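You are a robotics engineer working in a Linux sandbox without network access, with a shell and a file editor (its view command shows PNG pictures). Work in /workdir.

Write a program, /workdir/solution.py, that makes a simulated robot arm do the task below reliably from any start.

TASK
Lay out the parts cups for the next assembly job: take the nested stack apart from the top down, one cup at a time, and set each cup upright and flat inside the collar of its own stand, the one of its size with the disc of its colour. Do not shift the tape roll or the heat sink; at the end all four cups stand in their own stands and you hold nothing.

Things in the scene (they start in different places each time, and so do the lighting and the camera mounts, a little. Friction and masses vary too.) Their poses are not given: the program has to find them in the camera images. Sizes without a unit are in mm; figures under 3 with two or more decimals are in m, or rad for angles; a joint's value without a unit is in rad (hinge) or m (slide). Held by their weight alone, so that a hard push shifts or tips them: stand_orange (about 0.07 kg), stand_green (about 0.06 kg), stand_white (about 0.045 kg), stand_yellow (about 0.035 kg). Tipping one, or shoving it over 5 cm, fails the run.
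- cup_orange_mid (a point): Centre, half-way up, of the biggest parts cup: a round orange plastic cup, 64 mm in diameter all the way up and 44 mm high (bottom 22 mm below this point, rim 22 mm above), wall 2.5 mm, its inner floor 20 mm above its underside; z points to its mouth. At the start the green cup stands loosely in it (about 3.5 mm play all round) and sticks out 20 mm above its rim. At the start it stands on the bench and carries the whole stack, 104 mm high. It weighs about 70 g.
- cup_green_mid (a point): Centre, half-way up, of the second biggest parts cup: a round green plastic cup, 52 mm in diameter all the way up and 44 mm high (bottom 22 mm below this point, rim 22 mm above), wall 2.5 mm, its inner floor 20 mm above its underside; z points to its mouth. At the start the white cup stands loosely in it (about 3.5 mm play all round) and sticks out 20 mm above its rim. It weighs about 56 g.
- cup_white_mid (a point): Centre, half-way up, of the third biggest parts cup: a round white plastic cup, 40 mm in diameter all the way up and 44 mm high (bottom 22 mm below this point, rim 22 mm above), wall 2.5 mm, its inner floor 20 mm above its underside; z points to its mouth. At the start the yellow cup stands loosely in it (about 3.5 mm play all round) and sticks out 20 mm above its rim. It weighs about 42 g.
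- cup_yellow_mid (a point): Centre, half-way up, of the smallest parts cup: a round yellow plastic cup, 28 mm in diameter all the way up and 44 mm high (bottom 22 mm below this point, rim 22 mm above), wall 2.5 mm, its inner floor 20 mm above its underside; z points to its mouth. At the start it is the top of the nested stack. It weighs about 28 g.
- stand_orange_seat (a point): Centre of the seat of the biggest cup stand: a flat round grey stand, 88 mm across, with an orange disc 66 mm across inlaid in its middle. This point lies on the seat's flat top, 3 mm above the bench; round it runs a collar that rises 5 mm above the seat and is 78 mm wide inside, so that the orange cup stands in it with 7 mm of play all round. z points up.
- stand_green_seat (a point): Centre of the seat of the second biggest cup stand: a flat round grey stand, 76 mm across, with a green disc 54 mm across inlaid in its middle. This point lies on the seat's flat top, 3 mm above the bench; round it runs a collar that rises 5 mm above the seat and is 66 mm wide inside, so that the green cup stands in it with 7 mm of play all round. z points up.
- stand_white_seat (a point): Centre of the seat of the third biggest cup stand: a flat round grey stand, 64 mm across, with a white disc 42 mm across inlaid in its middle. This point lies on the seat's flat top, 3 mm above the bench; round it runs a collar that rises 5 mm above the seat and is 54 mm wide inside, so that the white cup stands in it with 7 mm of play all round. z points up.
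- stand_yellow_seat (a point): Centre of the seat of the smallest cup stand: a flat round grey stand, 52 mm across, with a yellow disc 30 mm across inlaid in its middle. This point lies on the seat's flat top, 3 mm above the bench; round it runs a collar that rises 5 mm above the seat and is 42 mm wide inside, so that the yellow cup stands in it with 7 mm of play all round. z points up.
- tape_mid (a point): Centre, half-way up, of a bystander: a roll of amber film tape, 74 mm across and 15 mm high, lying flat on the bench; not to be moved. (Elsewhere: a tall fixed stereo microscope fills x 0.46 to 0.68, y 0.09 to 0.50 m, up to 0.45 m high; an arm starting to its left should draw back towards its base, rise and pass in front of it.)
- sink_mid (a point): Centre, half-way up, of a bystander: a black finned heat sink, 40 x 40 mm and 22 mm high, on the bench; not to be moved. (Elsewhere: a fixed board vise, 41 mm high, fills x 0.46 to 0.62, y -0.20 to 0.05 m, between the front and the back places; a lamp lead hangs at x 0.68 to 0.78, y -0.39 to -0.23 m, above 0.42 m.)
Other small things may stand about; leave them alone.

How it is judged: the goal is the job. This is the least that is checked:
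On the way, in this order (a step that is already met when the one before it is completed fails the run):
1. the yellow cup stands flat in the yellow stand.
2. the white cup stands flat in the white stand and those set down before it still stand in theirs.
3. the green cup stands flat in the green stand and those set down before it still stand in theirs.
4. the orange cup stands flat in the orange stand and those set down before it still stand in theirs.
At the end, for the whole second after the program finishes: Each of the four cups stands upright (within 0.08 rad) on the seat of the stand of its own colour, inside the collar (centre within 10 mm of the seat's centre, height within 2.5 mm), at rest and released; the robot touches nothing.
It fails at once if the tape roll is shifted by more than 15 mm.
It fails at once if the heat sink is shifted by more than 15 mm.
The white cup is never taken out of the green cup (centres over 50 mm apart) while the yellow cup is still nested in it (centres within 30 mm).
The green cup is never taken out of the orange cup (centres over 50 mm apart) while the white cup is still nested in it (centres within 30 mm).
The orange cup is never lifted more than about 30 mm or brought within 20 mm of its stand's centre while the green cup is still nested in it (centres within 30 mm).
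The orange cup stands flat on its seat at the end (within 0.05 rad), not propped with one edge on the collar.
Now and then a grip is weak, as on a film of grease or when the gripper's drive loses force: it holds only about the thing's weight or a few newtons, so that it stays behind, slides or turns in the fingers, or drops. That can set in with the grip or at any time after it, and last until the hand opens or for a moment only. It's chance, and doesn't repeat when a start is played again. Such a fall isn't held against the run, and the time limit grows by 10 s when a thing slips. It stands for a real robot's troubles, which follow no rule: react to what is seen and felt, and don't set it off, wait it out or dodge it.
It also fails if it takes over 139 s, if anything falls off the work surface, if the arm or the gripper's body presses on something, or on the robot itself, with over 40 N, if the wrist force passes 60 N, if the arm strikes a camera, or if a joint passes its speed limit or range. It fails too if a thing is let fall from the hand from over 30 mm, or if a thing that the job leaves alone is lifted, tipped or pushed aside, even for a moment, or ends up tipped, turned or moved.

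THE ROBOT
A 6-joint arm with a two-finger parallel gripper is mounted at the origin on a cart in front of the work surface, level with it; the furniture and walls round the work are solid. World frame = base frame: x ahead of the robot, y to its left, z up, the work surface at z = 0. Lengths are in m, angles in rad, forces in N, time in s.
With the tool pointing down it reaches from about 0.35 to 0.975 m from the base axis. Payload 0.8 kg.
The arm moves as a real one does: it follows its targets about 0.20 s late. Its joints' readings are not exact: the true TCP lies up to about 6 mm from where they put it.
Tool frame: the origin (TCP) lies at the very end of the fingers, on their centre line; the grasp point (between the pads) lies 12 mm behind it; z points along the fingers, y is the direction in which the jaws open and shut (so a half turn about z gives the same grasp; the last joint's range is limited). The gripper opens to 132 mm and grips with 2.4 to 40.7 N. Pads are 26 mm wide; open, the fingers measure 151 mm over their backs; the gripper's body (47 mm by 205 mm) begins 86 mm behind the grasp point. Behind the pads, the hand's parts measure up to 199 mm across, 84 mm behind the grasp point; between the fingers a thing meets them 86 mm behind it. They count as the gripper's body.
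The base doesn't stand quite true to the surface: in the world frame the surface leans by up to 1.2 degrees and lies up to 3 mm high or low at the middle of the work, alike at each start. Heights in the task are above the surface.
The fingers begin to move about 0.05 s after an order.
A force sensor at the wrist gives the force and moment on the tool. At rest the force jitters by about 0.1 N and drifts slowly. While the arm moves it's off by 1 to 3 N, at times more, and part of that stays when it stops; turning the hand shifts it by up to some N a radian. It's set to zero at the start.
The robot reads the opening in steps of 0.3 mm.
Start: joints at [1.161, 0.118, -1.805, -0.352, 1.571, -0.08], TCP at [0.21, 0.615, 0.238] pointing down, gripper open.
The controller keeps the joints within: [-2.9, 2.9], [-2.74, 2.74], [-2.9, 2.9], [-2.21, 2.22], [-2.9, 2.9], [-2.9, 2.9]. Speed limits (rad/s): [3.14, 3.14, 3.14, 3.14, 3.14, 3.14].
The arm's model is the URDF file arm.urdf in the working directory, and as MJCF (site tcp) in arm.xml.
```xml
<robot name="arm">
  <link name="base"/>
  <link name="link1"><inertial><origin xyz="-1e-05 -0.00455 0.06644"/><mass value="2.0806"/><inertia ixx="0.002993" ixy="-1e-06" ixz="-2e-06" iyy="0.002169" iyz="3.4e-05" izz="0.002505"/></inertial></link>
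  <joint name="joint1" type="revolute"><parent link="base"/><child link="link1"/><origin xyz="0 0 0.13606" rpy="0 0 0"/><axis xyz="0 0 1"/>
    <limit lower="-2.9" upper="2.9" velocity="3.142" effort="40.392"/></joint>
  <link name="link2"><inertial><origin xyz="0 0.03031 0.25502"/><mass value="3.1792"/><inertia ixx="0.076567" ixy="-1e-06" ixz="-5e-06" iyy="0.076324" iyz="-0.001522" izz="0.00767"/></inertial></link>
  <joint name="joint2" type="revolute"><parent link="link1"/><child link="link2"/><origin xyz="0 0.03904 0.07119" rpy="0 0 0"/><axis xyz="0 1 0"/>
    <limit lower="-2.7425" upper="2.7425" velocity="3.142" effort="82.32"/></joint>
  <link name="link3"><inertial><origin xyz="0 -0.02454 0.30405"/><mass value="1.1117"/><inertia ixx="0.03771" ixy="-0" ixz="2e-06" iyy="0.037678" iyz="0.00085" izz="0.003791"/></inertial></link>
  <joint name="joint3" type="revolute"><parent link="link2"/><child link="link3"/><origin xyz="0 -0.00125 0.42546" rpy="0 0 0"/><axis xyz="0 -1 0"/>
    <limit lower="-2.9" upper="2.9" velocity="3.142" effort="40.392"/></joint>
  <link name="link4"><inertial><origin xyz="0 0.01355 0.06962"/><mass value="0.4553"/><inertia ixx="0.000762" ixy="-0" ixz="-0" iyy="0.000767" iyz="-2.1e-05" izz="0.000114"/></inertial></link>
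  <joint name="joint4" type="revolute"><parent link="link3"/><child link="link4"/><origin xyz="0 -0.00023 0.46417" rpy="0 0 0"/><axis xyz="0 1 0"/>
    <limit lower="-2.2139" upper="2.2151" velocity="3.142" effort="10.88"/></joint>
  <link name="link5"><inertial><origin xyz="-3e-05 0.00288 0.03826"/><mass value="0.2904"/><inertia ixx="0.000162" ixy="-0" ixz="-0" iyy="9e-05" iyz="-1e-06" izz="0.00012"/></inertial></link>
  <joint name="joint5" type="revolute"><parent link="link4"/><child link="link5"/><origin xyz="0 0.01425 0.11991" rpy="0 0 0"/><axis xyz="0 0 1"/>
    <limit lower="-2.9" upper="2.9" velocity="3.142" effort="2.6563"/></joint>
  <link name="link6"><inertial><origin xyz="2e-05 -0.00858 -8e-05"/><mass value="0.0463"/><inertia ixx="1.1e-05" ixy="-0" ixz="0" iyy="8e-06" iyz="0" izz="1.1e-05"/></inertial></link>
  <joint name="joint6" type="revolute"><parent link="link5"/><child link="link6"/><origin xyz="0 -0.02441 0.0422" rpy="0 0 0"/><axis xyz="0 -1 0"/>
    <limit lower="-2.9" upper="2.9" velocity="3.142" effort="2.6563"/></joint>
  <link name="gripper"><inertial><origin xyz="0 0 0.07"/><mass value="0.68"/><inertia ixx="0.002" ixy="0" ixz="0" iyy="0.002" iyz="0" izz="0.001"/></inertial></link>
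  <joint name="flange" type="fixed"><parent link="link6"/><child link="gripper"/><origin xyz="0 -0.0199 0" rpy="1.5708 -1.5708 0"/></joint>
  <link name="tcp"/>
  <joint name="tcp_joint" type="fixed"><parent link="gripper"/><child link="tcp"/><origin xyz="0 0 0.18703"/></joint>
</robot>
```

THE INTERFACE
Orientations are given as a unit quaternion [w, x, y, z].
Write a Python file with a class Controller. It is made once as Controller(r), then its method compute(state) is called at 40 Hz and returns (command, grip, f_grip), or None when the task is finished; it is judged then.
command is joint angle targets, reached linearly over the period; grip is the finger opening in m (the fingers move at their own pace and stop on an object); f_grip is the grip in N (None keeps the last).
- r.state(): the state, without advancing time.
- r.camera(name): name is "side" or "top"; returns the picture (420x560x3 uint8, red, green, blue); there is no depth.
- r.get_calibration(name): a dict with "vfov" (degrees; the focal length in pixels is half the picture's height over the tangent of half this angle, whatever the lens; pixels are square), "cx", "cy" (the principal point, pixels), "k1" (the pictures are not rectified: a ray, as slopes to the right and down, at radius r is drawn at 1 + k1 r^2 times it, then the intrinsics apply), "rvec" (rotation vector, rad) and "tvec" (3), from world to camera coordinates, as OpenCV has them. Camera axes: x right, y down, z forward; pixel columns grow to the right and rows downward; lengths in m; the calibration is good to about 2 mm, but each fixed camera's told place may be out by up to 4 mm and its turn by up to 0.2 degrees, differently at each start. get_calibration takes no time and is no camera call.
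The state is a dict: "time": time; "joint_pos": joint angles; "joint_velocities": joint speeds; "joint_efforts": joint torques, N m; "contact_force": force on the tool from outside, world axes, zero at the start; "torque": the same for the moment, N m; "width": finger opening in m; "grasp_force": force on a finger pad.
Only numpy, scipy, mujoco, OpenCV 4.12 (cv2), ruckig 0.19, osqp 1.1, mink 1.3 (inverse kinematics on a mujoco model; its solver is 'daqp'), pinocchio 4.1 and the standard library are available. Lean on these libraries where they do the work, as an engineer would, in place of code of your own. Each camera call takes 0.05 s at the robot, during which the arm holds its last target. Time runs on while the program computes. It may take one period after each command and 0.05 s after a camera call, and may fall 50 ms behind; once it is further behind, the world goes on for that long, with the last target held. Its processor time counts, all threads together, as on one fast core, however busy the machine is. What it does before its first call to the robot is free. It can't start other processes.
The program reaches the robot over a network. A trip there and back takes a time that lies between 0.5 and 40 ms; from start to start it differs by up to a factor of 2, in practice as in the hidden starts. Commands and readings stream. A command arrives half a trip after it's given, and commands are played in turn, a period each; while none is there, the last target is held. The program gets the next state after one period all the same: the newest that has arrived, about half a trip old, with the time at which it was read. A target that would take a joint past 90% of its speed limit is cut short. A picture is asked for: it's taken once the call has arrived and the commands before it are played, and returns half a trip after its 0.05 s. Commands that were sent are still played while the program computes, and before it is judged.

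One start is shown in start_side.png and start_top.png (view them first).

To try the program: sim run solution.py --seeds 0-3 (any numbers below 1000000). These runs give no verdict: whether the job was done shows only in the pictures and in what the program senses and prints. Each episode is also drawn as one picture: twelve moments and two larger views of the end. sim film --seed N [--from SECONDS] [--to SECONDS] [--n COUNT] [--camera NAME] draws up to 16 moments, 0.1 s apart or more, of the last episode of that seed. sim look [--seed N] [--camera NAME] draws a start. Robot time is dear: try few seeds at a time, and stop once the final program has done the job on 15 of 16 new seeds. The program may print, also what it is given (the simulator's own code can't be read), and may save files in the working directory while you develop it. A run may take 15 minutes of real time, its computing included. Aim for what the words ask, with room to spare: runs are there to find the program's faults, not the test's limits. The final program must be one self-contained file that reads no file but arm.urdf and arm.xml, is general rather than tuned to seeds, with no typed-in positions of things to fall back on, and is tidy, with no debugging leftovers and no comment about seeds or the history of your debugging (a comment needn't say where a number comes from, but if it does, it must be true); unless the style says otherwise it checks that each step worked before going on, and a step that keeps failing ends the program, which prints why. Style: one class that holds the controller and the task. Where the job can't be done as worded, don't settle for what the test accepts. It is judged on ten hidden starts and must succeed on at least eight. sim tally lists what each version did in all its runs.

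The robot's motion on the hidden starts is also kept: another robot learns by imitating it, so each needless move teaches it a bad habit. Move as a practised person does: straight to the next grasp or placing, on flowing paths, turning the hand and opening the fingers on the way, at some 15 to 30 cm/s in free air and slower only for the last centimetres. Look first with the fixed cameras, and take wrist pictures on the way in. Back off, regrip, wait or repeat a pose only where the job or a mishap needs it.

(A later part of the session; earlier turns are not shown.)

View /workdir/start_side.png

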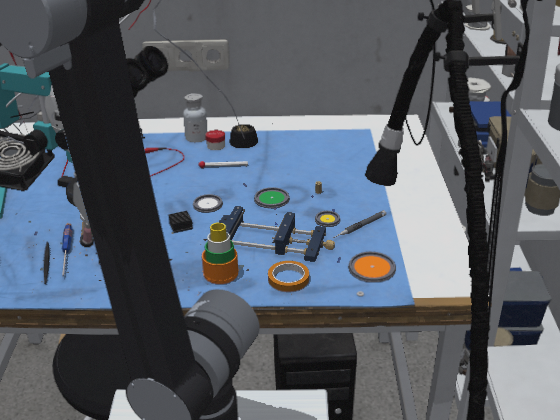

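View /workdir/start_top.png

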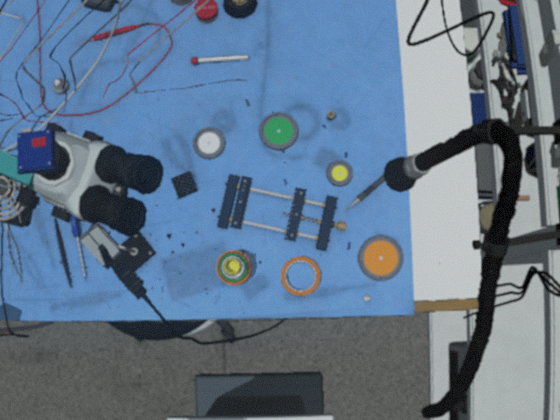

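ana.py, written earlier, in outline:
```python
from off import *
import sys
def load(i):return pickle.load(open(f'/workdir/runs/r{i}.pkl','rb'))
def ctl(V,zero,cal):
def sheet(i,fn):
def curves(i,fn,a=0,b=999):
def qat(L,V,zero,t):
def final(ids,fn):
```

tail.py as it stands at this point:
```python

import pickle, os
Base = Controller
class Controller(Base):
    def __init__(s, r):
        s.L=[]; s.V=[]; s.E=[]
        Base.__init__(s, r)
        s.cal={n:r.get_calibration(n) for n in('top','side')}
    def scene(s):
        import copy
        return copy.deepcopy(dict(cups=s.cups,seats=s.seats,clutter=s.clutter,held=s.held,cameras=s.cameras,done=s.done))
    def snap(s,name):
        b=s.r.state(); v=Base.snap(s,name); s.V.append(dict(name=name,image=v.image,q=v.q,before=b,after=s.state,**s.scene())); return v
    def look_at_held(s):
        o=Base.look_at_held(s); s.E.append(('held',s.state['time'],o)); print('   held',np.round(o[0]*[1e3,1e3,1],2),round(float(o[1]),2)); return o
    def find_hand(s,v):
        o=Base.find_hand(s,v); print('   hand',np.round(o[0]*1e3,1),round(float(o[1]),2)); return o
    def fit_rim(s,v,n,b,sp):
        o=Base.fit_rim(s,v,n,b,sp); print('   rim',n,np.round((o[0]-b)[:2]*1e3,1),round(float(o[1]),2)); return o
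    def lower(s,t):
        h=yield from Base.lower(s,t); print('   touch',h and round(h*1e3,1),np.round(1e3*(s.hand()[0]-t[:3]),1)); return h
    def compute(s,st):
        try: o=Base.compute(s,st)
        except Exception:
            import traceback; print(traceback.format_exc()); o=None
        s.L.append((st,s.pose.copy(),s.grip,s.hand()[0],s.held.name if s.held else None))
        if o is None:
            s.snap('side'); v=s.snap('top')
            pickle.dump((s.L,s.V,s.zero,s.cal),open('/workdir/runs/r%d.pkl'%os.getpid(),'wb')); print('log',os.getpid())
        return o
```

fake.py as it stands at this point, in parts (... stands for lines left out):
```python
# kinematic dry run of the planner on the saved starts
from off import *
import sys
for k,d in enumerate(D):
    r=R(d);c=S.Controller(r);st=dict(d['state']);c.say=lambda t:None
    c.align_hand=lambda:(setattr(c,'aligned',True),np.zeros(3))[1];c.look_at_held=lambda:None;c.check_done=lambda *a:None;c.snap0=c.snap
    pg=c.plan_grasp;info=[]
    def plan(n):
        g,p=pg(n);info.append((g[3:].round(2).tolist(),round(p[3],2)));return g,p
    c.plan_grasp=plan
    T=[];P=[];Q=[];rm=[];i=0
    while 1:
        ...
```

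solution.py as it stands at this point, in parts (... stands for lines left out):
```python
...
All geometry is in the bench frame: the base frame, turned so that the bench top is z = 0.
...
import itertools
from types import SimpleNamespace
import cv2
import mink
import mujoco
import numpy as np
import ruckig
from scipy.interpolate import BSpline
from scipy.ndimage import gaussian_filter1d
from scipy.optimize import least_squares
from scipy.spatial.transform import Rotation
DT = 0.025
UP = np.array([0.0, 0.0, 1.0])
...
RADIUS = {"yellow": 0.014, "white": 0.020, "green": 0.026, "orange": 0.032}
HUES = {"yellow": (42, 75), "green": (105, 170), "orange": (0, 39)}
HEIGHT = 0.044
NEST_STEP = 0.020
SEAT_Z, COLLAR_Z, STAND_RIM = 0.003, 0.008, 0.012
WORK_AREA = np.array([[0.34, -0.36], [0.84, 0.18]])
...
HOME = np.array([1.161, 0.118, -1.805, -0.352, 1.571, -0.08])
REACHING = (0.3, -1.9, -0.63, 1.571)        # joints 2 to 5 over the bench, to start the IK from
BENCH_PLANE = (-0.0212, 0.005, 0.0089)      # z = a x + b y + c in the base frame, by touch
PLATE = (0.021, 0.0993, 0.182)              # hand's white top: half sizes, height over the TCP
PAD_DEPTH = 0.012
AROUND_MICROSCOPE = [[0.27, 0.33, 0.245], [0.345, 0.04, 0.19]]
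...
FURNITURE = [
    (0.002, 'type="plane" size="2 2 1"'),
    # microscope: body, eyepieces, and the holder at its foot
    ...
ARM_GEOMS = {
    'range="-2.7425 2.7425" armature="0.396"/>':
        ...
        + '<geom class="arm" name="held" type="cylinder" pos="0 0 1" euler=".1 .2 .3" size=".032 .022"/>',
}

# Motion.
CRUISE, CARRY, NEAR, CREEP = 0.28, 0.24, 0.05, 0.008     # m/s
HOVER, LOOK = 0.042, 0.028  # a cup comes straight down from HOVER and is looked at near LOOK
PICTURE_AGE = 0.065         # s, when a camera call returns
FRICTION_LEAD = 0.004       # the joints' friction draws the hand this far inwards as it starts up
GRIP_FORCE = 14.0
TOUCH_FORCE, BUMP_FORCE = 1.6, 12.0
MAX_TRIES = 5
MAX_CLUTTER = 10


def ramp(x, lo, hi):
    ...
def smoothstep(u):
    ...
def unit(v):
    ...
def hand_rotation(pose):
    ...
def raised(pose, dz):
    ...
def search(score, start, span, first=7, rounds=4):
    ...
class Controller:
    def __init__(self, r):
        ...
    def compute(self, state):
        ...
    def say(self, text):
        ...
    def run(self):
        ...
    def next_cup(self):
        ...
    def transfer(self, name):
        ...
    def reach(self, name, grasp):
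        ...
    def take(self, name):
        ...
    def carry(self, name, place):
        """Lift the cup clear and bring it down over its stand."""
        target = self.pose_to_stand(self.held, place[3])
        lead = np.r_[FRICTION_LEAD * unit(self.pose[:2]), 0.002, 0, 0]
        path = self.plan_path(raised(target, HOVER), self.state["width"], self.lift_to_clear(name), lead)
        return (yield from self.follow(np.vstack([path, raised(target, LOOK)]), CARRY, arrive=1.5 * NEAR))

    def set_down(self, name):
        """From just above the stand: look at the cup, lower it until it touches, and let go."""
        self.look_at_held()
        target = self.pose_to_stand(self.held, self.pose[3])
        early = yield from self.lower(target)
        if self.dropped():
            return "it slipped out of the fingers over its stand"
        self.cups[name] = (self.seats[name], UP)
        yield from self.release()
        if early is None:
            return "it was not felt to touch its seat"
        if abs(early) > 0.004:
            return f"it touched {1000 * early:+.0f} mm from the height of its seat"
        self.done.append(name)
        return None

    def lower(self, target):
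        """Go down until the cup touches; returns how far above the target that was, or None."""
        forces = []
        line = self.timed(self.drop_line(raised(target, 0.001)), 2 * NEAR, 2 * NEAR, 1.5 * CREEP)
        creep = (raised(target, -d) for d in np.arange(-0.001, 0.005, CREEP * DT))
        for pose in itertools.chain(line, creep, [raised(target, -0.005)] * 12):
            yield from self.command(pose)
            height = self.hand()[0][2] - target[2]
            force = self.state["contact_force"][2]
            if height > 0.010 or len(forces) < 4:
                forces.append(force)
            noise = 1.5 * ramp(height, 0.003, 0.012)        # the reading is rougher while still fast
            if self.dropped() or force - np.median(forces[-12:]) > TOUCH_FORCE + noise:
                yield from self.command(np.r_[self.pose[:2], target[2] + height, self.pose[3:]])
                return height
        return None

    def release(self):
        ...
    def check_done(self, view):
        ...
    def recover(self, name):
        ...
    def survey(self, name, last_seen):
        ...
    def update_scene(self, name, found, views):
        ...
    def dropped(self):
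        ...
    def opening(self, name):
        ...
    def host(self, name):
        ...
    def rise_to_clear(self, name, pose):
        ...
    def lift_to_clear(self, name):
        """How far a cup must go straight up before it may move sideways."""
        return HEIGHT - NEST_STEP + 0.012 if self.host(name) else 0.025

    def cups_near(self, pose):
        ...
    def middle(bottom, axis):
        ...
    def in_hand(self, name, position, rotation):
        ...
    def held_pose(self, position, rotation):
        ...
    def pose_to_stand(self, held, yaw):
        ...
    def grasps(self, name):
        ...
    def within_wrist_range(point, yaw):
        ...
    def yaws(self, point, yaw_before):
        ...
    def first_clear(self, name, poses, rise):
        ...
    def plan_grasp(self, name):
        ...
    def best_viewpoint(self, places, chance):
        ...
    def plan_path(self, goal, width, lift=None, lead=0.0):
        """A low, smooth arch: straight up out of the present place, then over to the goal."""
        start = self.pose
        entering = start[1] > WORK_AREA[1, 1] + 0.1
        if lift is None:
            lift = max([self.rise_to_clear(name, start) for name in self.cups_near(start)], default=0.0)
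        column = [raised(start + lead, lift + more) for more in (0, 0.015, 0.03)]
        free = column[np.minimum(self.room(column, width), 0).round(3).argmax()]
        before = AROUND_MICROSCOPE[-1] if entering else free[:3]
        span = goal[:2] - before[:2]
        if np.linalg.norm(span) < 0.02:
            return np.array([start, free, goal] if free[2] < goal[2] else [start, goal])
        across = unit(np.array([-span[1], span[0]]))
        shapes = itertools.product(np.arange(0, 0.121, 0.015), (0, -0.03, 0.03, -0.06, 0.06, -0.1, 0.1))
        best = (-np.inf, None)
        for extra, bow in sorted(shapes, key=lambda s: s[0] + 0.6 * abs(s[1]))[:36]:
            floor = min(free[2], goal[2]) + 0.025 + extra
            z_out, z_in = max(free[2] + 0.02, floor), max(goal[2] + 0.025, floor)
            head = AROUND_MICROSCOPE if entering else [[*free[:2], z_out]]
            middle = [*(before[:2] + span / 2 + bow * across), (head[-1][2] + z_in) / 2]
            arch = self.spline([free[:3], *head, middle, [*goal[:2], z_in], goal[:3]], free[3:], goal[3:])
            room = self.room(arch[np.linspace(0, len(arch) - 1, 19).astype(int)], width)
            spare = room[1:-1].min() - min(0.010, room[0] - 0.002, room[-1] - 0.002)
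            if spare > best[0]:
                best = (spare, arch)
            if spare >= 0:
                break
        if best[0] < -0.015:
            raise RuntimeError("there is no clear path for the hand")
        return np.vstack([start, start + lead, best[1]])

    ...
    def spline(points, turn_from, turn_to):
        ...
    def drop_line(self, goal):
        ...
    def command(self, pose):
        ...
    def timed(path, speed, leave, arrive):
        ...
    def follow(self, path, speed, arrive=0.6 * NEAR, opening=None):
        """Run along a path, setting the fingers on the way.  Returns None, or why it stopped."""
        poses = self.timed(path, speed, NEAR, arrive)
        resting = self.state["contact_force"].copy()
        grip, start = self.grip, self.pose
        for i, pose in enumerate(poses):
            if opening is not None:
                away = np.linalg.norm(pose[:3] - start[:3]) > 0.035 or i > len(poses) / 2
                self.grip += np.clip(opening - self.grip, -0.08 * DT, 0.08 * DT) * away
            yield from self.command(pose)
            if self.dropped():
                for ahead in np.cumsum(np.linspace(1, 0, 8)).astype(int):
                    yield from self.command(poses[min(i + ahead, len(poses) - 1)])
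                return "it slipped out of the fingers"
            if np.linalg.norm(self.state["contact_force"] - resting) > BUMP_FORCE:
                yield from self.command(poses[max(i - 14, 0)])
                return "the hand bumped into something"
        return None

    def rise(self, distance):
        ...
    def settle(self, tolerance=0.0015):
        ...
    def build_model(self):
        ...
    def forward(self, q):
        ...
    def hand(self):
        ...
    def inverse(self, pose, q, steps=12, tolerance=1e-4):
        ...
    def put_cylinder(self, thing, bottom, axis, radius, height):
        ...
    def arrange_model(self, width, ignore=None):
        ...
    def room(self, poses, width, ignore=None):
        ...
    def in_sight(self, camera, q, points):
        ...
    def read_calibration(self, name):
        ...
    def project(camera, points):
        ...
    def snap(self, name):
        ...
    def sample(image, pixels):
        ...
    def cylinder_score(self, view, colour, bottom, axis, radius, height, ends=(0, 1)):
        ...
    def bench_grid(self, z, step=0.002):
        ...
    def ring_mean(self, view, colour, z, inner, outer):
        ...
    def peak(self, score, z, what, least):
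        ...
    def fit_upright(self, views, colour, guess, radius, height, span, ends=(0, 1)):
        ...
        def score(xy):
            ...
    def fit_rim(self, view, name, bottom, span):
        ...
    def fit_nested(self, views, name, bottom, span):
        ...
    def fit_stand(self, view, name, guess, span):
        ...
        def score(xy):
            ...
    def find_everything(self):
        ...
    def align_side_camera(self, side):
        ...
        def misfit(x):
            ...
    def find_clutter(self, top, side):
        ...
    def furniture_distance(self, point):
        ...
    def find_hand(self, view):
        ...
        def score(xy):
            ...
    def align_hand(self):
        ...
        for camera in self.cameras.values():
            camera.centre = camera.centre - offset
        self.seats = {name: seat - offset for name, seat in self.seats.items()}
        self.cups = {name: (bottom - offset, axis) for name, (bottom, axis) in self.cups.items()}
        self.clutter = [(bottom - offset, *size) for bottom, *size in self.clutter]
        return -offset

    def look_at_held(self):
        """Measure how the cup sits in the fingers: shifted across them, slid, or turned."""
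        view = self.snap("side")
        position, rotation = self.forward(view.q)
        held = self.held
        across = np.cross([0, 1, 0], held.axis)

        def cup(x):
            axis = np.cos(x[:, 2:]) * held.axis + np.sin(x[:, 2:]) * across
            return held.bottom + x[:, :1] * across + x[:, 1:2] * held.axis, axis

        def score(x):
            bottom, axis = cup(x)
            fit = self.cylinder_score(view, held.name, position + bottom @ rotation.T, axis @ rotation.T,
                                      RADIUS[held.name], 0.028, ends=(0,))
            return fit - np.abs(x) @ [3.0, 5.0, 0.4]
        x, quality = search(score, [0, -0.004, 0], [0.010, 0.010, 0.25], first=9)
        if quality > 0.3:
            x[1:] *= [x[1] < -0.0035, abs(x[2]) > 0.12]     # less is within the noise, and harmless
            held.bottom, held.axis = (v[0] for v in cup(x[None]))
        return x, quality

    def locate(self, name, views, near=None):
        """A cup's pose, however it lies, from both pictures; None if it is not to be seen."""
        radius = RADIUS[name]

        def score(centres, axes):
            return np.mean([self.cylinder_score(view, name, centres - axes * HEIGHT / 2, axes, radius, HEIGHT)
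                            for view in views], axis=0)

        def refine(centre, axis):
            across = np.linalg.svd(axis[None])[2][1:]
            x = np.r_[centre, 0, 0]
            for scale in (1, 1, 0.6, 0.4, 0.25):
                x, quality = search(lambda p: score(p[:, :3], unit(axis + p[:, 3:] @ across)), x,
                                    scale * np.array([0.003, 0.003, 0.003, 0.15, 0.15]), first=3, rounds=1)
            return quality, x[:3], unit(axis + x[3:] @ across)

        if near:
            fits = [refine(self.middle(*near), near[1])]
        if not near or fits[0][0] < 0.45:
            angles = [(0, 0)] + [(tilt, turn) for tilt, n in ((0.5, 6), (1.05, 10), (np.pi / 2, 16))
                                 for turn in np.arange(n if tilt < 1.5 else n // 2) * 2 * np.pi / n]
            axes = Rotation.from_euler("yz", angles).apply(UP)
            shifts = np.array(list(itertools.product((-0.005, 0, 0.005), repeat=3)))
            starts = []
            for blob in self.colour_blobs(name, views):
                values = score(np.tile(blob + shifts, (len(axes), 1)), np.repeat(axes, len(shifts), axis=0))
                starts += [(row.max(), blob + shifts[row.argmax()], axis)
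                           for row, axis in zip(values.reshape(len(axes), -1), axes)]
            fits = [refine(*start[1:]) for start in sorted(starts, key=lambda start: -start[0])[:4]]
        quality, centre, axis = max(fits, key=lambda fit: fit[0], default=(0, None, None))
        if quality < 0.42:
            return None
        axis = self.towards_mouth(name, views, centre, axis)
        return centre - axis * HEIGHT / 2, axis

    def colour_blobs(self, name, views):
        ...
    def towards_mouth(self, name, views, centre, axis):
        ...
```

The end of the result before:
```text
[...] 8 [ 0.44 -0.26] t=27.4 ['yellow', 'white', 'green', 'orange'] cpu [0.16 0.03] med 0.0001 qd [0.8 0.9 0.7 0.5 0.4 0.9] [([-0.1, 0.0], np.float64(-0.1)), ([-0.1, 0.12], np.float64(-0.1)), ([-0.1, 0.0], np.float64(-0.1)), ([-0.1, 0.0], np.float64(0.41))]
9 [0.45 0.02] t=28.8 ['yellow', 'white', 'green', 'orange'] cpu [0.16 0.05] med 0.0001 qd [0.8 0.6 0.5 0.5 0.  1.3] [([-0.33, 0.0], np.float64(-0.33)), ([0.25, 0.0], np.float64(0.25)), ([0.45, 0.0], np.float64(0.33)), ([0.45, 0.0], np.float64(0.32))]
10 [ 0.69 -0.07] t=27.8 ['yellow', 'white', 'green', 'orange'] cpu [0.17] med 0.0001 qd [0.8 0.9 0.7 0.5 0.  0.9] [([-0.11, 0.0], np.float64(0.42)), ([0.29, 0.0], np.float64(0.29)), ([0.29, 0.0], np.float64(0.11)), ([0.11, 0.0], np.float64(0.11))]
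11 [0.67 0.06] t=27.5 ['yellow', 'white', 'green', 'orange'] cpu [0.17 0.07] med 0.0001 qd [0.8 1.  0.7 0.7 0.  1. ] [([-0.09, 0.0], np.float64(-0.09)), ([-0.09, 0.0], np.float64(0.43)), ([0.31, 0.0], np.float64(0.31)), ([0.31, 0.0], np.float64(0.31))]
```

```bash
cd /workdir; cat solution.py tail.py > dev.py; sim run dev.py --seeds 2-7
```

```text
seed 2: ran (31.49 s, 0.18 s of it while the program computed)
  peaks (forces smoothed over 0.04 s; joint_speed as a share of its limit): {'wrist_N': 2.43, 'joint_speed': 0.32}
  printed:
       hand [3.6 2.7 0. ] 0.33
       hand [-0.3 -0.1  0. ] 0.33
       held [-0.44  0.    0.  ] 0.78
       touch 0.7 [ 0.9 -0.6  0.7]
      9.1 s  the yellow cup is set down
       rim yellow [2.9 0.2] 0.94
       held [-1.16  0.   -0.  ] 0.8
       touch 0.8 [1.4 3.2 0.8]
     15.8 s  the white cup is set down
       rim yellow [2.9 0.2] 0.94
       rim white [4.1 2.4] 0.86
       held [-3.34  0.    0.  ] 0.87
       touch 0.6 [ 0.8 -0.6  0.6]
     22.4 s  the green cup is set down
       rim yellow [2.9 0.2] 0.94
       rim white [4.1 2.6] 0.91
       rim green [ 3.9 -2.9] 0.92
       held [ 0.  0. -0.] 0.63
       touch 0.5 [0.7 0.8 0.5]
       rim yellow [2.9 0.2] 0.94
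       rim white [3.8 2.4] 0.93
       rim green [ 3.9 -2.6] 0.94
       rim orange [1.8 2.6] 0.97
     30.0 s  the orange cup is set down
     30.0 s  all four cups are in their stands
    log 1706
seed 3: ran (33.99 s, 0.19 s of it while the program computed)
  peaks (forces smoothed over 0.04 s; joint_speed as a share of its limit): {'wrist_N': 3.04, 'joint_speed': 0.29}
  printed:
       hand [0.9 1.3 0. ] 0.18
       hand [-0.2  0.   0. ] 0.17
       held [-1.5 -0.  -0. ] 0.79
       touch 0.4 [ 0.7 -0.3  0.4]
      9.7 s  the yellow cup is set down
       rim yellow [ 3.1 -1.8] 0.93
       held [0. 0. 0.] 0.88
       touch 0.3 [ 0.3 -0.2  0.4]
     17.1 s  the white cup is set down
       rim yellow [ 3.1 -1.8] 0.94
       rim white [ 1.6 -1.6] 0.94
       held [-1. -0.  0.] 0.91
       touch 0.5 [ 0.9 -0.2  0.5]
     24.7 s  the green cup is set down
       rim yellow [ 3.1 -1.8] 0.93
       rim white [ 1.6 -1.4] 0.94
       rim green [ 0.5 -1.7] 0.94
       held [0.4 0.  0. ] 0.95
       touch 0.5 [ 0.6 -0.7  0.6]
       rim yellow [ 3.1 -1.8] 0.93
       rim white [ 1.6 -1.4] 0.94
       rim green [-0.4 -2. ] 0.95
       rim orange [ 2.2 -1.7] 0.99
     32.5 s  the orange cup is set down
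     32.5 s  all four cups are in their stands
    log 1707
seed 4: ran (32.89 s, 0.18 s of it while the program computed)
  peaks (forces smoothed over 0.04 s; joint_speed as a share of its limit): {'wrist_N': 2.42, 'joint_speed': 0.38}
  printed:
       hand [-2.7  4.8  0. ] 0.32
       hand [0.  0.3 0. ] 0.32
       held [ 1.9 -0.  -0. ] 0.74
       touch 0.6 [ 0.4 -0.3  0.7]
      9.8 s  the yellow cup is set down
       rim yellow [-1.3  0.2] 0.93
       held [0.72 0.   0.  ] 0.96
       touch -1.1 [ 1.  -0.5 -1.1]
     17.1 s  the white cup is set down
       rim yellow [-1.3  0.2] 0.93
       rim white [-1.3 -0.9] 0.95
       held [ 0.24 -0.   -0.  ] 0.86
       touch 0.7 [ 1.  -0.8  0.6]
     23.6 s  the green cup is set down
       rim yellow [-1.3  0.2] 0.93
       rim white [-1.3 -0.9] 0.95
       held [-2.1 -0.   0. ] 0.64
       touch 0.6 [ 1.3 -0.3  0.6]
       rim yellow [-1.3  0.2] 0.93
       rim white [-1.2 -0.8] 0.95
       rim green [-1.5 -0.2] 0.9
       rim orange [-1.4 -0.7] 0.92
     31.4 s  the orange cup is set down
     31.4 s  all four cups are in their stands
    log 1711
seed 5: ran (32.12 s, 0.28 s of it while the program computed)
  peaks (forces smoothed over 0.04 s; joint_speed as a share of its limit): {'wrist_N': 3.03, 'joint_speed': 0.26}
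  printed:
       hand [-0.5  3.4  0. ] 0.24
       hand [ 0.  -0.1  0. ] 0.24
       held [-0.84 -0.   -0.  ] 0.78
       touch 0.5 [ 0.6 -0.5  0.5]
      9.4 s  the yellow cup is set down
       rim yellow [ 1.9 -0.6] 0.92
       held [ 0.24 -0.    0.  ] 0.9
       touch 0.4 [ 1.  -0.1  0.4]
     15.8 s  the white cup is set down
       rim yellow [ 1.9 -0.7] 0.91
       rim white [ 0.5 -0.4] 0.9
       held [-1.34 -0.   -0.  ] 0.86
       touch 0.4 [ 1.1 -0.2  0.4]
     22.6 s  the green cup is set down
       rim yellow [ 1.9 -0.6] 0.92
       rim white [ 0.5 -0.4] 0.89
       rim green [ 1.  -1.4] 0.97
       held [0.16 0.   0.  ] 0.77
       touch 0.3 [ 1.1 -0.3  0.3]
       rim yellow [ 1.9 -0.7] 0.91
       rim white [ 1.4 -0.4] 0.88
       rim green [ 1.  -1.4] 0.97
       rim orange [1.3 0.2] 0.92
     30.6 s  the orange cup is set down
     30.6 s  all four cups are in their stands
    log 1710
seed 6: ran (31.34 s, 0.17 s of it while the program computed)
  peaks (forces smoothed over 0.04 s; joint_speed as a share of its limit): {'wrist_N': 2.82, 'joint_speed': 0.28}
  printed:
       hand [0.7 0.7 0. ] 0.22
       hand [-0.3  0.2  0. ] 0.22
       held [-1.66  0.   -0.  ] 0.82
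       touch 0.7 [1.1 0.1 0.6]
      9.0 s  the yellow cup is set down
       rim yellow [3.4 0. ] 0.95
       held [-2.06  0.   -0.  ] 0.91
       touch 0.6 [ 1.  -0.5  0.6]
     15.8 s  the white cup is set down
       rim yellow [3.4 0. ] 0.95
       rim white [ 3.5 -2.6] 0.96
       held [-4.24  0.    0.  ] 0.84
       touch 0.5 [ 0.9 -0.2  0.5]
     22.4 s  the green cup is set down
       rim yellow [3.4 0. ] 0.95
       rim white [ 3.5 -2.6] 0.96
       held [-2.26  0.   -0.  ] 0.46
       touch 3.5 [ 1.4 -0.8  3.4]
       rim yellow [3.4 0. ] 0.95
       rim white [ 3.5 -2.6] 0.96
       rim green [ 0.7 -3.4] 0.97
       rim orange [ 4.3 -1. ] 0.97
     29.9 s  the orange cup is set down
     29.9 s  all four cups are in their stands
    log 1748
seed 7: ran (33.76 s, 0.44 s of it while the program computed)
  peaks (forces smoothed over 0.04 s; joint_speed as a share of its limit): {'wrist_N': 2.82, 'joint_speed': 0.3}
  printed:
       hand [1.3 5.9 0. ] 0.19
       hand [ 0.3 -1.3  0. ] 0.2
       held [ 0.76  0.   -0.  ] 0.63
       touch 0.5 [ 1.  -0.2  0.5]
     10.8 s  the yellow cup is set down
       rim yellow [ 3.2 -0.3] 0.69
       held [-0.84  0.    0.  ] 0.92
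       touch 0.4 [ 0.3 -0.1  0.5]
     18.6 s  the white cup is set down
       rim yellow [ 3.2 -0.3] 0.7
       rim white [ 2.4 -2.2] 0.9
       held [-1.  0.  0.] 0.91
       touch 0.5 [ 0.9 -0.2  0.5]
     24.9 s  the green cup is set down
       rim yellow [ 3.2 -0.3] 0.7
       rim white [ 2.4 -2.2] 0.9
       rim green [ 2.  -1.2] 0.91
       held [ 0.4 -0.   0. ] 0.84
       touch 0.5 [ 0.9 -0.3  0.5]
       rim yellow [ 3.2 -0.3] 0.7
       rim white [ 2.4 -2.2] 0.9
       rim green [ 1.9 -1.2] 0.92
       rim orange [ 0.9 -1.3] 0.77
     32.3 s  the orange cup is set down
     32.3 s  all four cups are in their stands
    log 1756
seed 2 drawn, picture: /workdir/pics/film_22_2.png
seed 3 drawn, picture: /workdir/pics/film_22_3.png
seed 4 drawn, picture: /workdir/pics/film_22_4.png
seed 5 drawn, picture: /workdir/pics/film_22_5.png
seed 6 drawn, picture: /workdir/pics/film_22_6.png
seed 7 drawn, picture: /workdir/pics/film_22_7.png
6 run
```

```bash
cd /workdir; python - <<'E'
from ana import *
import copy
for i in(1706,1707,1711,1710,1748,1756):
    L,VV,zero,cal=load(i);ce,side=ctl(VV[-2],zero,cal)
    for V in VV[2:-2]:
        if V['held']:
            h=V['held'];o=[]
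            for lat in(0.03,.065,.1):
                c,v=ctl(V,zero,cal);c.held=copy.deepcopy(h);v.q=qat(L,V,zero,V['after']['time']-lat);c.snap=lambda n:v
                p,Rm=c.forward(v.q);b,a=c.held_pose(p,Rm)
                x,q=S.search(lambda x:c.cylinder_score(v,h.name,b+np.c_[0*x[:,0],x],a,S.RADIUS[h.name],.028,(0,)),[0,0],[.006,.006],13);o.append((x*1e3).round(1).tolist())
            dq=c.forward(V['after']['joint_pos']-zero)[0]-c.forward(V['before']['joint_pos']-zero)[0]
            k=max(j for j,l in enumerate(L) if l[4]==h.name);c.held=h;pb=c.held_pose(*c.forward(L[k][0]['joint_pos']-zero))[0]
            f,q=ce.fit_rim(side,h.name,ce.seats[h.name],.012)
            print(i,h.name[0],ce.seats[h.name][:2].round(2),'h%.0f'%(b[2]*1e3),'dq',(dq*1e3).round(1),o,'final-pred',((f-pb)*1e3).round(1)[:2],round(float(q),2))
curves(1706,'c.png',5,23);sheet(1748,'a.png')
E
```

View /workdir/c.png

View /workdir/a.png

```text
1706 y [ 0.46 -0.26] h47 dq [-0.2 -4.5 -4.8] [[2.5, 4.4], [0.3, 2.0], [-1.6, -1.0]] final-pred [1.9 1.2] 0.94
1706 w [ 0.69 -0.07] h44 dq [ 0.8 -1.5 -6.5] [[1.8, 5.5], [1.2, 2.7], [0.4, 0.2]] final-pred [ 2.1 -0.1] 0.93
1706 g [ 0.61 -0.18] h47 dq [ 2.8  5.7 -6.8] [[0.4, 3.9], [3.3, 1.8], [5.8, -0.7]] final-pred [2.8 1.3] 0.94
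1706 o [0.69 0.06] h43 dq [ 1.8 -2.9 -5.4] [[2.1, 3.7], [0.6, 1.7], [-1.7, -0.5]] final-pred [1.2 1.9] 0.97
1707 y [ 0.61 -0.19] h49 dq [-0.5  1.1 -8.9] [[1.2, 3.6], [1.6, -0.1], [2.0, -3.8]] final-pred [ 2.6 -0. ] 0.93
1707 w [ 0.45 -0.26] h47 dq [ 1.2 -4.1 -6.3] [[1.4, 3.6], [0.1, 1.9], [-1.5, -0.2]] final-pred [ 1.5 -1.5] 0.94
1707 g [0.43 0.02] h52 dq [-3.8  2.4 -9. ] [[-0.6, 2.9], [0.8, -1.8], [2.2, -6.1]] final-pred [-0.8 -0.7] 0.95
1707 o [ 0.7  -0.09] h49 dq [ 2.4  0.1 -5.5] [[-1.0, 2.5], [-0.9, 1.0], [-0.4, -0.8]] final-pred [ 1.6 -1.4] 0.99
1711 y [0.45 0.02] h52 dq [-0.5 -0.7 -6.3] [[-0.4, 1.9], [-0.7, -1.4], [-1.1, -5.0]] final-pred [-1.7 -1.4] 0.93
1711 w [ 0.7  -0.08] h46 dq [ 0.7 -0.8 -7.4] [[-0.4, 4.2], [-0.6, 1.2], [-1.5, -2.1]] final-pred [-2. -1.] 0.95
1711 g [ 0.61 -0.18] h47 dq [-0.1 -2.  -6.6] [[0.8, 1.7], [-0.3, -1.1], [-1.3, -5.0]] final-pred [-2.3  0.4] 0.9
1711 o [0.68 0.05] h45 dq [ 0.8 -0.2 -6.1] [[2.2, 1.4], [2.0, -0.9], [2.3, -4.1]] final-pred [-3.4  1.6] 0.9
1710 y [ 0.61 -0.18] h49 dq [-1.2  0.4 -9.7] [[0.8, 3.5], [0.9, -0.1], [1.0, -3.8]] final-pred [1.6 0.8] 0.91
1710 w [0.44 0.03] h54 dq [-4.  -0.9 -9.7] [[0.1, 2.7], [-0.2, -2.1], [-0.4, -6.7]] final-pred [ 0.4 -0.6] 0.88
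1710 g [0.68 0.05] h49 dq [-0.6 -0.7 -9.6] [[1.5, 2.5], [1.3, -1.0], [1.1, -4.5]] final-pred [0.2 0.1] 0.97
1710 o [ 0.45 -0.26] h56 dq [-0.8  0.8 -9.5] [[-0.4, 4.2], [-0.1, 0.2], [-0.2, -3.6]] final-pred [0.5 0.2] 0.94
1748 y [ 0.7  -0.08] h44 dq [ 0.6 -1.8 -6.7] [[2.4, 3.8], [1.7, 1.1], [0.8, -1.8]] final-pred [2.5 1.5] 0.95
1748 w [ 0.61 -0.18] h47 dq [ 2.2  4.4 -7.4] [[0.3, 5.5], [2.2, 3.0], [4.9, 0.5]] final-pred [ 2.8 -0. ] 0.96
1748 g [0.69 0.06] h43 dq [ 1.4 -0.2 -6.2] [[4.5, 3.1], [4.3, 0.8], [5.3, -1.6]] final-pred [0.3 1.1] 0.97
1748 o [ 0.44 -0.27] h44 dq [-1.  -4.5 -5.4] [[4.1, 2.0], [1.8, -1.0], [0.3, -3.9]] final-pred [1.9 1.8] 0.97
1756 y [ 0.46 -0.26] h57 dq [ 0.1  1.7 -9.6] [[-1.0, 6.2], [-0.3, 2.7], [-0.1, -1.2]] final-pred [ 1.9 -0.8] 0.69
1756 w [ 0.61 -0.19] h48 dq [-0.4  0.7 -9.3] [[0.6, 5.5], [0.8, 2.0], [1.1, -1.1]] final-pred [ 2.3 -1.3] 0.9
1756 g [ 0.7  -0.08] h48 dq [ 1.9  3.2 -6.1] [[-0.3, 2.9], [0.9, 1.1], [1.9, -0.9]] final-pred [ 1.1 -0. ] 0.91
1756 o [0.44 0.03] h52 dq [-3.6  2.9 -8.8] [[-1.9, 2.4], [-0.4, -1.9], [0.4, -6.2]] final-pred [-0.4 -1.4] 0.82
```

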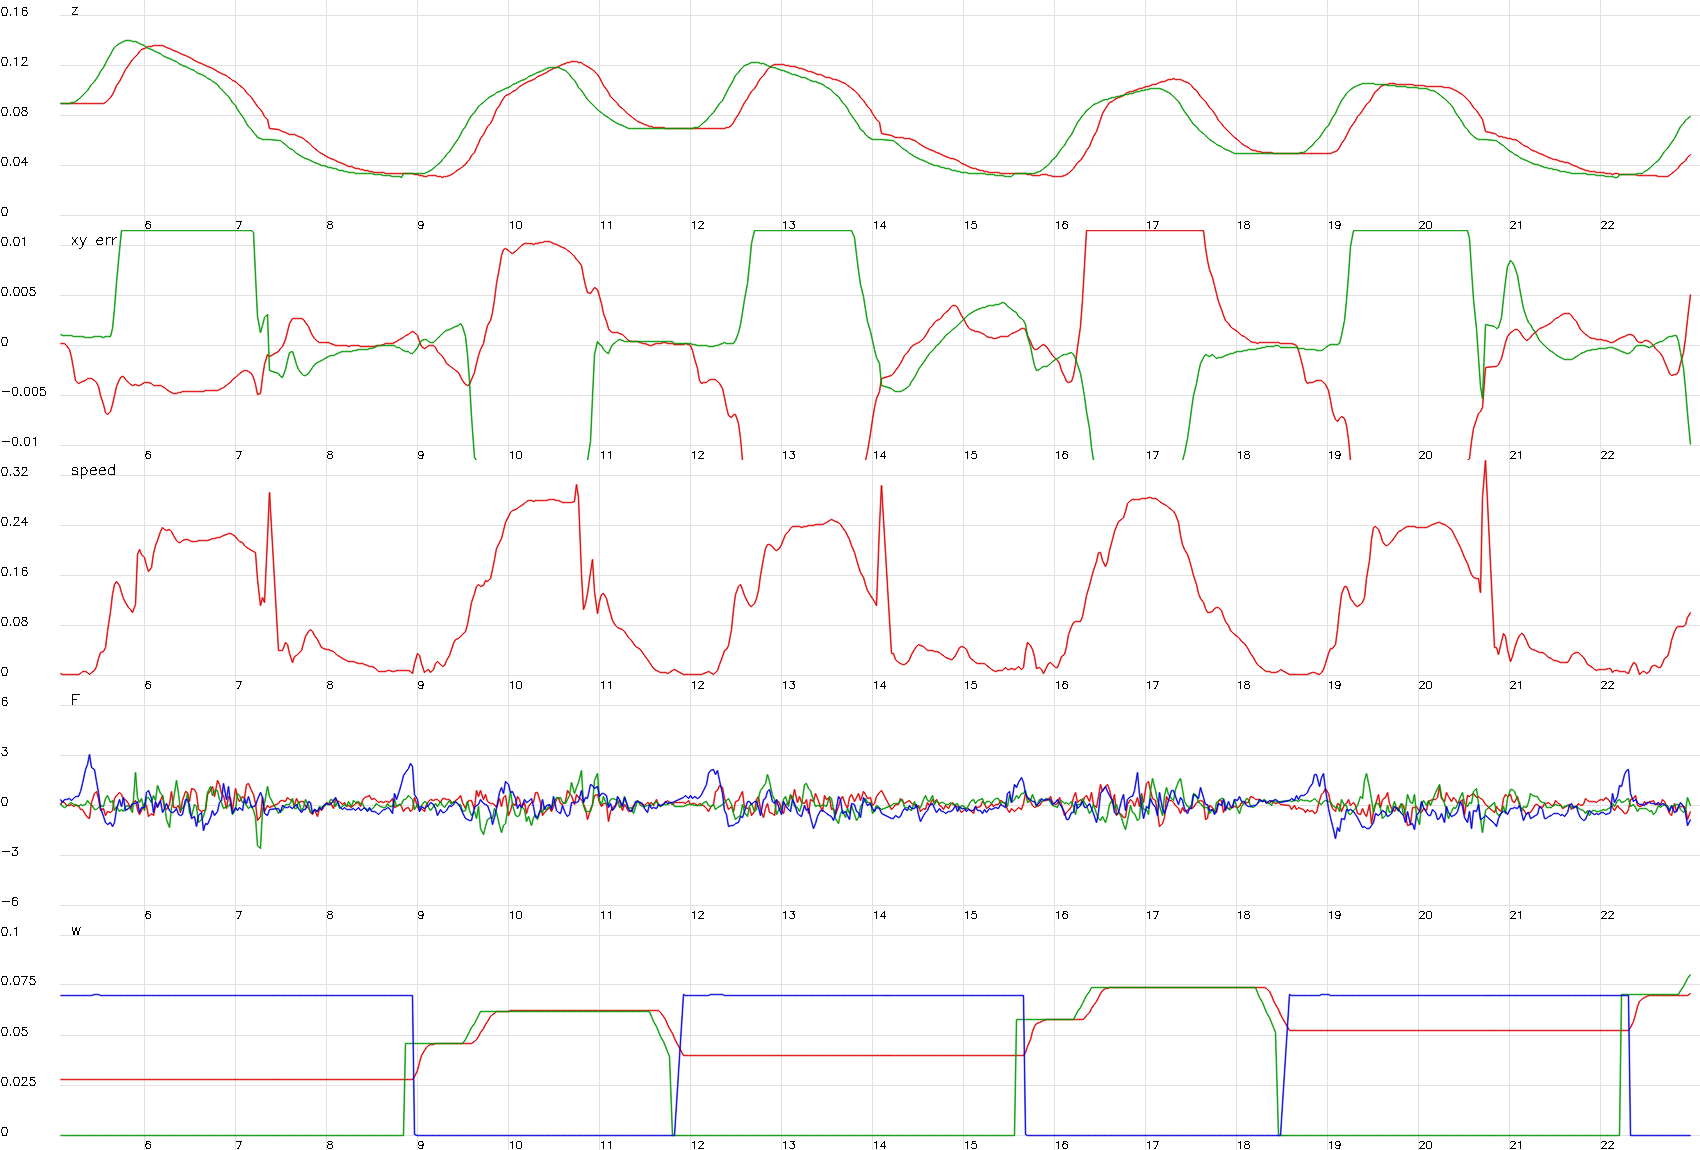

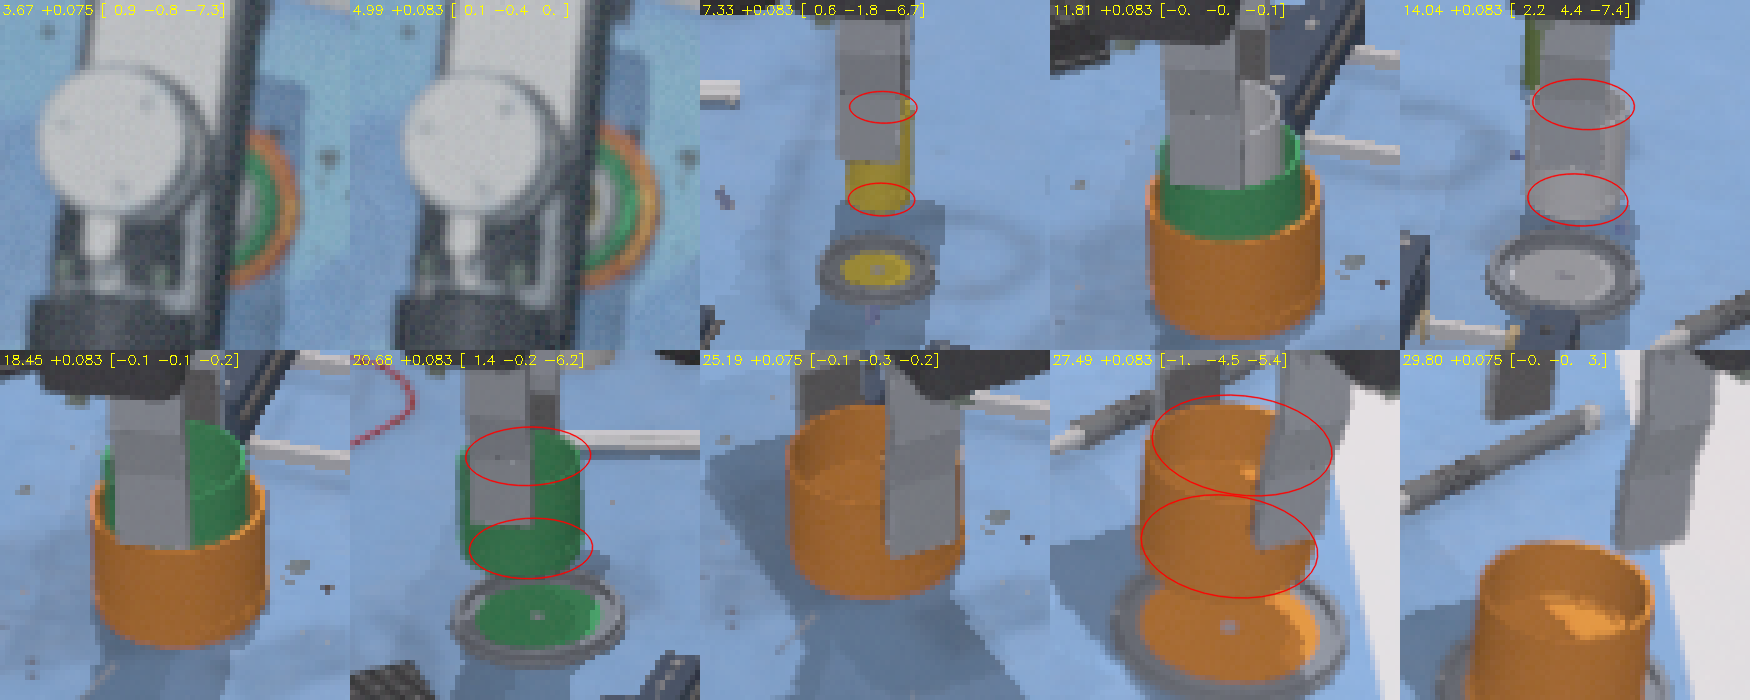

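```bash
cd /workdir; python - <<'E'
exec(open('patch.py').read())
rep("FRICTION_LEAD = 0.004       # the joints' friction draws the hand this far inwards as it starts up","FRICTION_LEAD = (0.004, 0.008)      # outwards and up: takes up the joints' friction as a lift starts")
rep("np.r_[FRICTION_LEAD * unit(self.pose[:2]), 0.002, 0, 0]","np.r_[FRICTION_LEAD[0] * unit(self.pose[:2]), FRICTION_LEAD[1], 0, 0]")
rep('''        column = [raised(start + lead, lift + more) for more in (0, 0.015, 0.03)]''','''        column = [raised(start + lead, lift + more) for more in (0, 0.015, 0.03)]''')
rep("HEIGHT - NEST_STEP + 0.012 if self.host(name) else 0.025","HEIGHT - NEST_STEP + 0.006 if self.host(name) else 0.02")
rep('''        self.look_at_held()
        target =''','''        if self.look_at_held()[1]:
            yield from self.follow([self.pose, raised(self.pose, HOVER - LOOK)], 2 * NEAR)
            yield from self.settle(0.002)
            if not self.dropped():
                self.held, moved = self.look_at_held()
                if moved:
                    self.say(f"the {name} cup has moved in the fingers; allowing for that")
        target =''')
between("    def look_at_held(self):","    def locate(",'''    def look_at_held(self):
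        """How the cup sits in the fingers, and whether it has clearly shifted, slid or turned."""
        view = self.snap("side")
        position, rotation = self.forward(view.q)
        held = self.held
        across = np.cross([0, 1, 0], held.axis)

        def cup(x):
            axis = np.cos(x[:, 2:]) * held.axis + np.sin(x[:, 2:]) * across
            return held.bottom + x[:, :1] * across + x[:, 1:2] * held.axis, axis

        def score(x):
            bottom, axis = cup(x)
            fit = self.cylinder_score(view, held.name, position + bottom @ rotation.T, axis @ rotation.T,
                                      RADIUS[held.name], 0.028, ends=(0,))
            return fit - np.abs(x) @ [3.0, 5.0, 0.4]
        x, quality = search(score, [0, -0.005, 0], [0.012, 0.010, 0.3], first=9)
        clear = np.array([abs(x[0]) > 0.005, x[1] < -0.004, abs(x[2]) > 0.15])
        if quality < 0.35 or not clear.any():
            return held, False
        bottom, axis = cup(x[None] * [1, clear[1], clear[2]])
        return SimpleNamespace(name=held.name, bottom=bottom[0], axis=axis[0]), True

''')
rep('''            yield from self.command(pose)
            height = self.hand()[0][2] - target[2]
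''','''            yield from self.command(pose - np.r_[trim, 0, 0, 0])
            error = self.hand()[0] - target[:3]
            height = error[2]
            trim += 0.3 * (np.clip(0.6 * error[:2], -0.003, 0.003) * (height < 0.022) - trim)
''')
rep('''        forces = []
        line''','''        forces, trim = [], np.zeros(2)
        line''')
rep('''how far above the target that was, or None."""''','''how far above the target that was, or None.

        The joints' friction lets the hand wander sideways, which a trim on the command leans against.
        """''')
open('solution.py','w').write(s)
t=open('tail.py').read()
t=t.replace("s.E.append(('held',s.state['time'],o)); print('   held',np.round(o[0]*[1e3,1e3,1],2),round(float(o[1]),2))","o[1] and print('   held',np.round((o[0].bottom-s.held.bottom)*1e3,1),o[0].axis.round(2))")
t=t.replace("    def fit_rim(s,v,n,b,sp):\n        o=Base.fit_rim(s,v,n,b,sp); print(","    def fit_rim(s,v,n,b,sp):\n        o=Base.fit_rim(s,v,n,b,sp); (len(s.done)==4 or o[1]<.8 or n not in s.done) and print(")
t=t.replace("        h=yield from Base.lower(s,t); print(","        k=len(s.L); h=yield from Base.lower(s,t); e=[l[3]-t[:3] for l in s.L[k:] if l[3][2]-t[2]<.0055]; e and print('   at collar',np.round(e[0][:2]*1e3,1),end=''); print(")
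open('tail.py','w').write(t)
f=open('fake.py').read().replace("c.look_at_held=lambda:None","c.look_at_held=lambda:(None,False)");open('fake.py','w').write(f)
E
cat > inject.py <<'E'

Logged = Controller
class Controller(Logged):
    """Development only: lets go of each cup once, at a random moment."""
    def __init__(s,r):
        Logged.__init__(s,r); s.rng=np.random.default_rng(int(abs(s.cal['top']['tvec'][0])*1e7)); s.hit=set(); s.t0=None; s.until=-1
    def compute(s,st):
        o=Logged.compute(s,st)
        if o is None: return o
        t=st['time']
        if s.held and s.held.name not in s.hit:
            if s.t0 is None: s.t0=t+s.rng.uniform(*WINDOW)
            if t>s.t0:
                s.hit.add(s.held.name); s.t0=None; s.until=t+.25; s.w=2*RADIUS[s.held.name]+.003
                print('   INJECT',s.held.name,round(t,2),s.held_pose(*s.hand())[0].round(3))
        if t<s.until: return o[0],s.w,o[2]
        return o
E
(cat solution.py tail.py; echo "WINDOW=(0.1,2.6)"; cat inject.py) > devi.py; sim run devi.py --seeds 8-11
```

```text
seed 8: ran (95.57 s, 3.17 s of it while the program computed)
  peaks (forces smoothed over 0.04 s; joint_speed as a share of its limit): {'wrist_N': 6.73, 'joint_speed': 0.61}
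  printed:
       hand [0.4 2.3 0. ] 0.17
       hand [-0.3  0.6  0. ] 0.16
       INJECT yellow 7.75 [ 0.686 -0.073  0.033]
       touch 18.9 [ 4.2  0.3 18.8]
      8.2 s  moving the yellow cup: it slipped out of the fingers over its stand
     10.8 s  found the yellow cup at [ 0.666 -0.078  0.016], 82 degrees from upright
       hand [ 2.1 -0.5  0. ] 0.25
       at collar [0.2 0.6]   touch -2.8 [ 0.3  0.2 -2.8]
     19.2 s  the yellow cup is set down
       INJECT white 24.18 [ 0.618 -0.168  0.074]
       touch 33.5 [ 0.7  2.2 32.4]
     24.6 s  moving the white cup: it slipped out of the fingers over its stand
     27.1 s  found the white cup at [ 0.612 -0.198  0.021], 78 degrees from upright
       at collar [-1.4  0.3]   touch 4.0 [-1.7 -0.8  4. ]
     37.1 s  moving the white cup: it touched +4 mm from the height of its seat
     39.9 s  found the white cup at [ 0.62  -0.21  -0.004], 64 degrees from upright
       at collar [0.2 0.1]   touch -2.9 [ 0.8  0.4 -3. ]
     48.9 s  the white cup is set down
       rim white [-10.3  15. ] 0.28
     51.9 s  moving the green cup: the white cup does not look seated
     54.6 s  found the white cup at [ 0.613 -0.191  0.021], 73 degrees from upright
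       at collar [0.3 1.1]   touch 3.7 [ 0.8 -1.5  3.6]
     62.9 s  the white cup is set down
       INJECT green 67.05 [0.688 0.051 0.064]
     67.7 s  moving the green cup: it slipped out of the fingers
     71.0 s  found the green cup at [0.436 0.031 0.003], 9 degrees from upright
     74.2 s  moving the green cup: the fingers closed to 1 mm, not on the cup
     76.5 s  found the green cup at [0.436 0.03  0.003], 8 degrees from upright
     79.6 s  moving the green cup: the fingers closed to 1 mm, not on the cup
     82.0 s  found the green cup at [0.436 0.031 0.003], 9 degrees from upright
     85.0 s  moving the green cup: the fingers closed to 1 mm, not on the cup
     87.4 s  the green cup stands in its stand
       rim green [-12.4 -10.5] 0.03
     90.8 s  moving the orange cup: the green cup does not look seated
     94.0 s  found the green cup at [0.679 0.049 0.045], 10 degrees from upright
    Giving up at 93.8 s: the green cup is not in its stand after 5 tries
    log 1866
seed 9: ran (52.98 s, 1.06 s of it while the program computed)
  peaks (forces smoothed over 0.04 s; joint_speed as a share of its limit): {'wrist_N': 2.55, 'joint_speed': 0.25}
  printed:
       hand [7.  4.8 0. ] 0.29
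       hand [ 0.  -0.1  0. ] 0.3
       INJECT yellow 6.52 [ 0.443 -0.262  0.086]
      7.1 s  moving the yellow cup: it slipped out of the fingers
      9.2 s  found the yellow cup at [ 0.443 -0.26   0.059], 1 degrees from upright
       hand [-0.2  0.   0. ] 0.3
       at collar [-0.5 -0.2]   touch -0.3 [ 0.7 -0.6 -0.4]
     15.9 s  the yellow cup is set down
       INJECT white 19.57 [ 0.443 -0.259  0.08 ]
     20.2 s  moving the white cup: it slipped out of the fingers
     22.1 s  found the white cup at [ 0.475 -0.218  0.013], 48 degrees from upright
       at collar [-0.5 -0.5]   touch 1.9 [ 0.1 -0.6  1.9]
     28.9 s  the white cup is set down
       INJECT green 32.12 [ 0.44  -0.258  0.02 ]
       held [-0.7  0.   6.9] [ 0.  0. -1.]
       held [-1.  0.  6.] [ 0.  0. -1.]
     35.6 s  the green cup has moved in the fingers; allowing for that
       at collar [-0.3 -0.3]   touch 2.1 [ 0.8 -0.3  2.1]
     37.1 s  the green cup is set down
       INJECT orange 41.92 [ 0.45  -0.097  0.068]
     42.5 s  moving the orange cup: it slipped out of the fingers
     45.0 s  found the orange cup at [ 0.448 -0.046  0.006], 9 degrees from upright
       rim yellow [-0.4  0.4] 0.79
       at collar [ 0.1 -0. ]   touch 2.4 [ 0.9 -0.3  2.4]
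       rim yellow [-0.4  0.4] 0.81
       rim white [-1.7 -0.4] 0.97
       rim orange [-0.7 -1.3] 0.76
     51.5 s  the orange cup is set down
     51.5 s  all four cups are in their stands
    log 1868
seed 10: ran (12.58 s, 0.55 s of it while the program computed)
  peaks (forces smoothed over 0.04 s; joint_speed as a share of its limit): {'wrist_N': 1.99, 'joint_speed': 0.27}
  printed:
       hand [0.7 4.5 0. ] 0.26
       hand [ 0.1 -0.1  0. ] 0.26
       INJECT yellow 8.11 [ 0.501 -0.195  0.086]
      8.7 s  moving the yellow cup: it slipped out of the fingers
     11.0 s  found the yellow cup at [ 0.488 -0.216  0.014], 90 degrees from upright
    Giving up at 10.9 s: there is no way for the hand to take the yellow cup and stand it up
    log 1867
seed 11: ran (30.12 s, 1.24 s of it while the program computed)
  peaks (forces smoothed over 0.04 s; joint_speed as a share of its limit): {'wrist_N': 2.25, 'joint_speed': 0.44}
  printed:
       hand [-4.9  1.   0. ] 0.32
       hand [-0.5 -0.1  0. ] 0.32
       INJECT yellow 6.78 [ 0.54  -0.096  0.092]
      7.4 s  moving the yellow cup: it slipped out of the fingers
      9.7 s  found the yellow cup at [ 0.633 -0.109  0.013], 87 degrees from upright
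       hand [2.  1.3 0. ] 0.24
       at collar [ 0.1 -0.4]   touch 0.0 [ 0.5 -1.3 -0. ]
     18.3 s  the yellow cup is set down
       INJECT white 23.58 [ 0.447 -0.197  0.076]
     24.2 s  moving the white cup: it slipped out of the fingers
     28.6 s  found the white cup at [ 0.443 -0.257  0.022], 78 degrees from upright
    Giving up at 28.4 s: there is no way for the hand to take the white cup and stand it up
    log 1869
seed 8 drawn, picture: /workdir/pics/film_26_8.png
seed 9 drawn, picture: /workdir/pics/film_26_9.png
seed 10 drawn, picture: /workdir/pics/film_26_10.png
seed 11 drawn, picture: /workdir/pics/film_26_11.png
4 run
```

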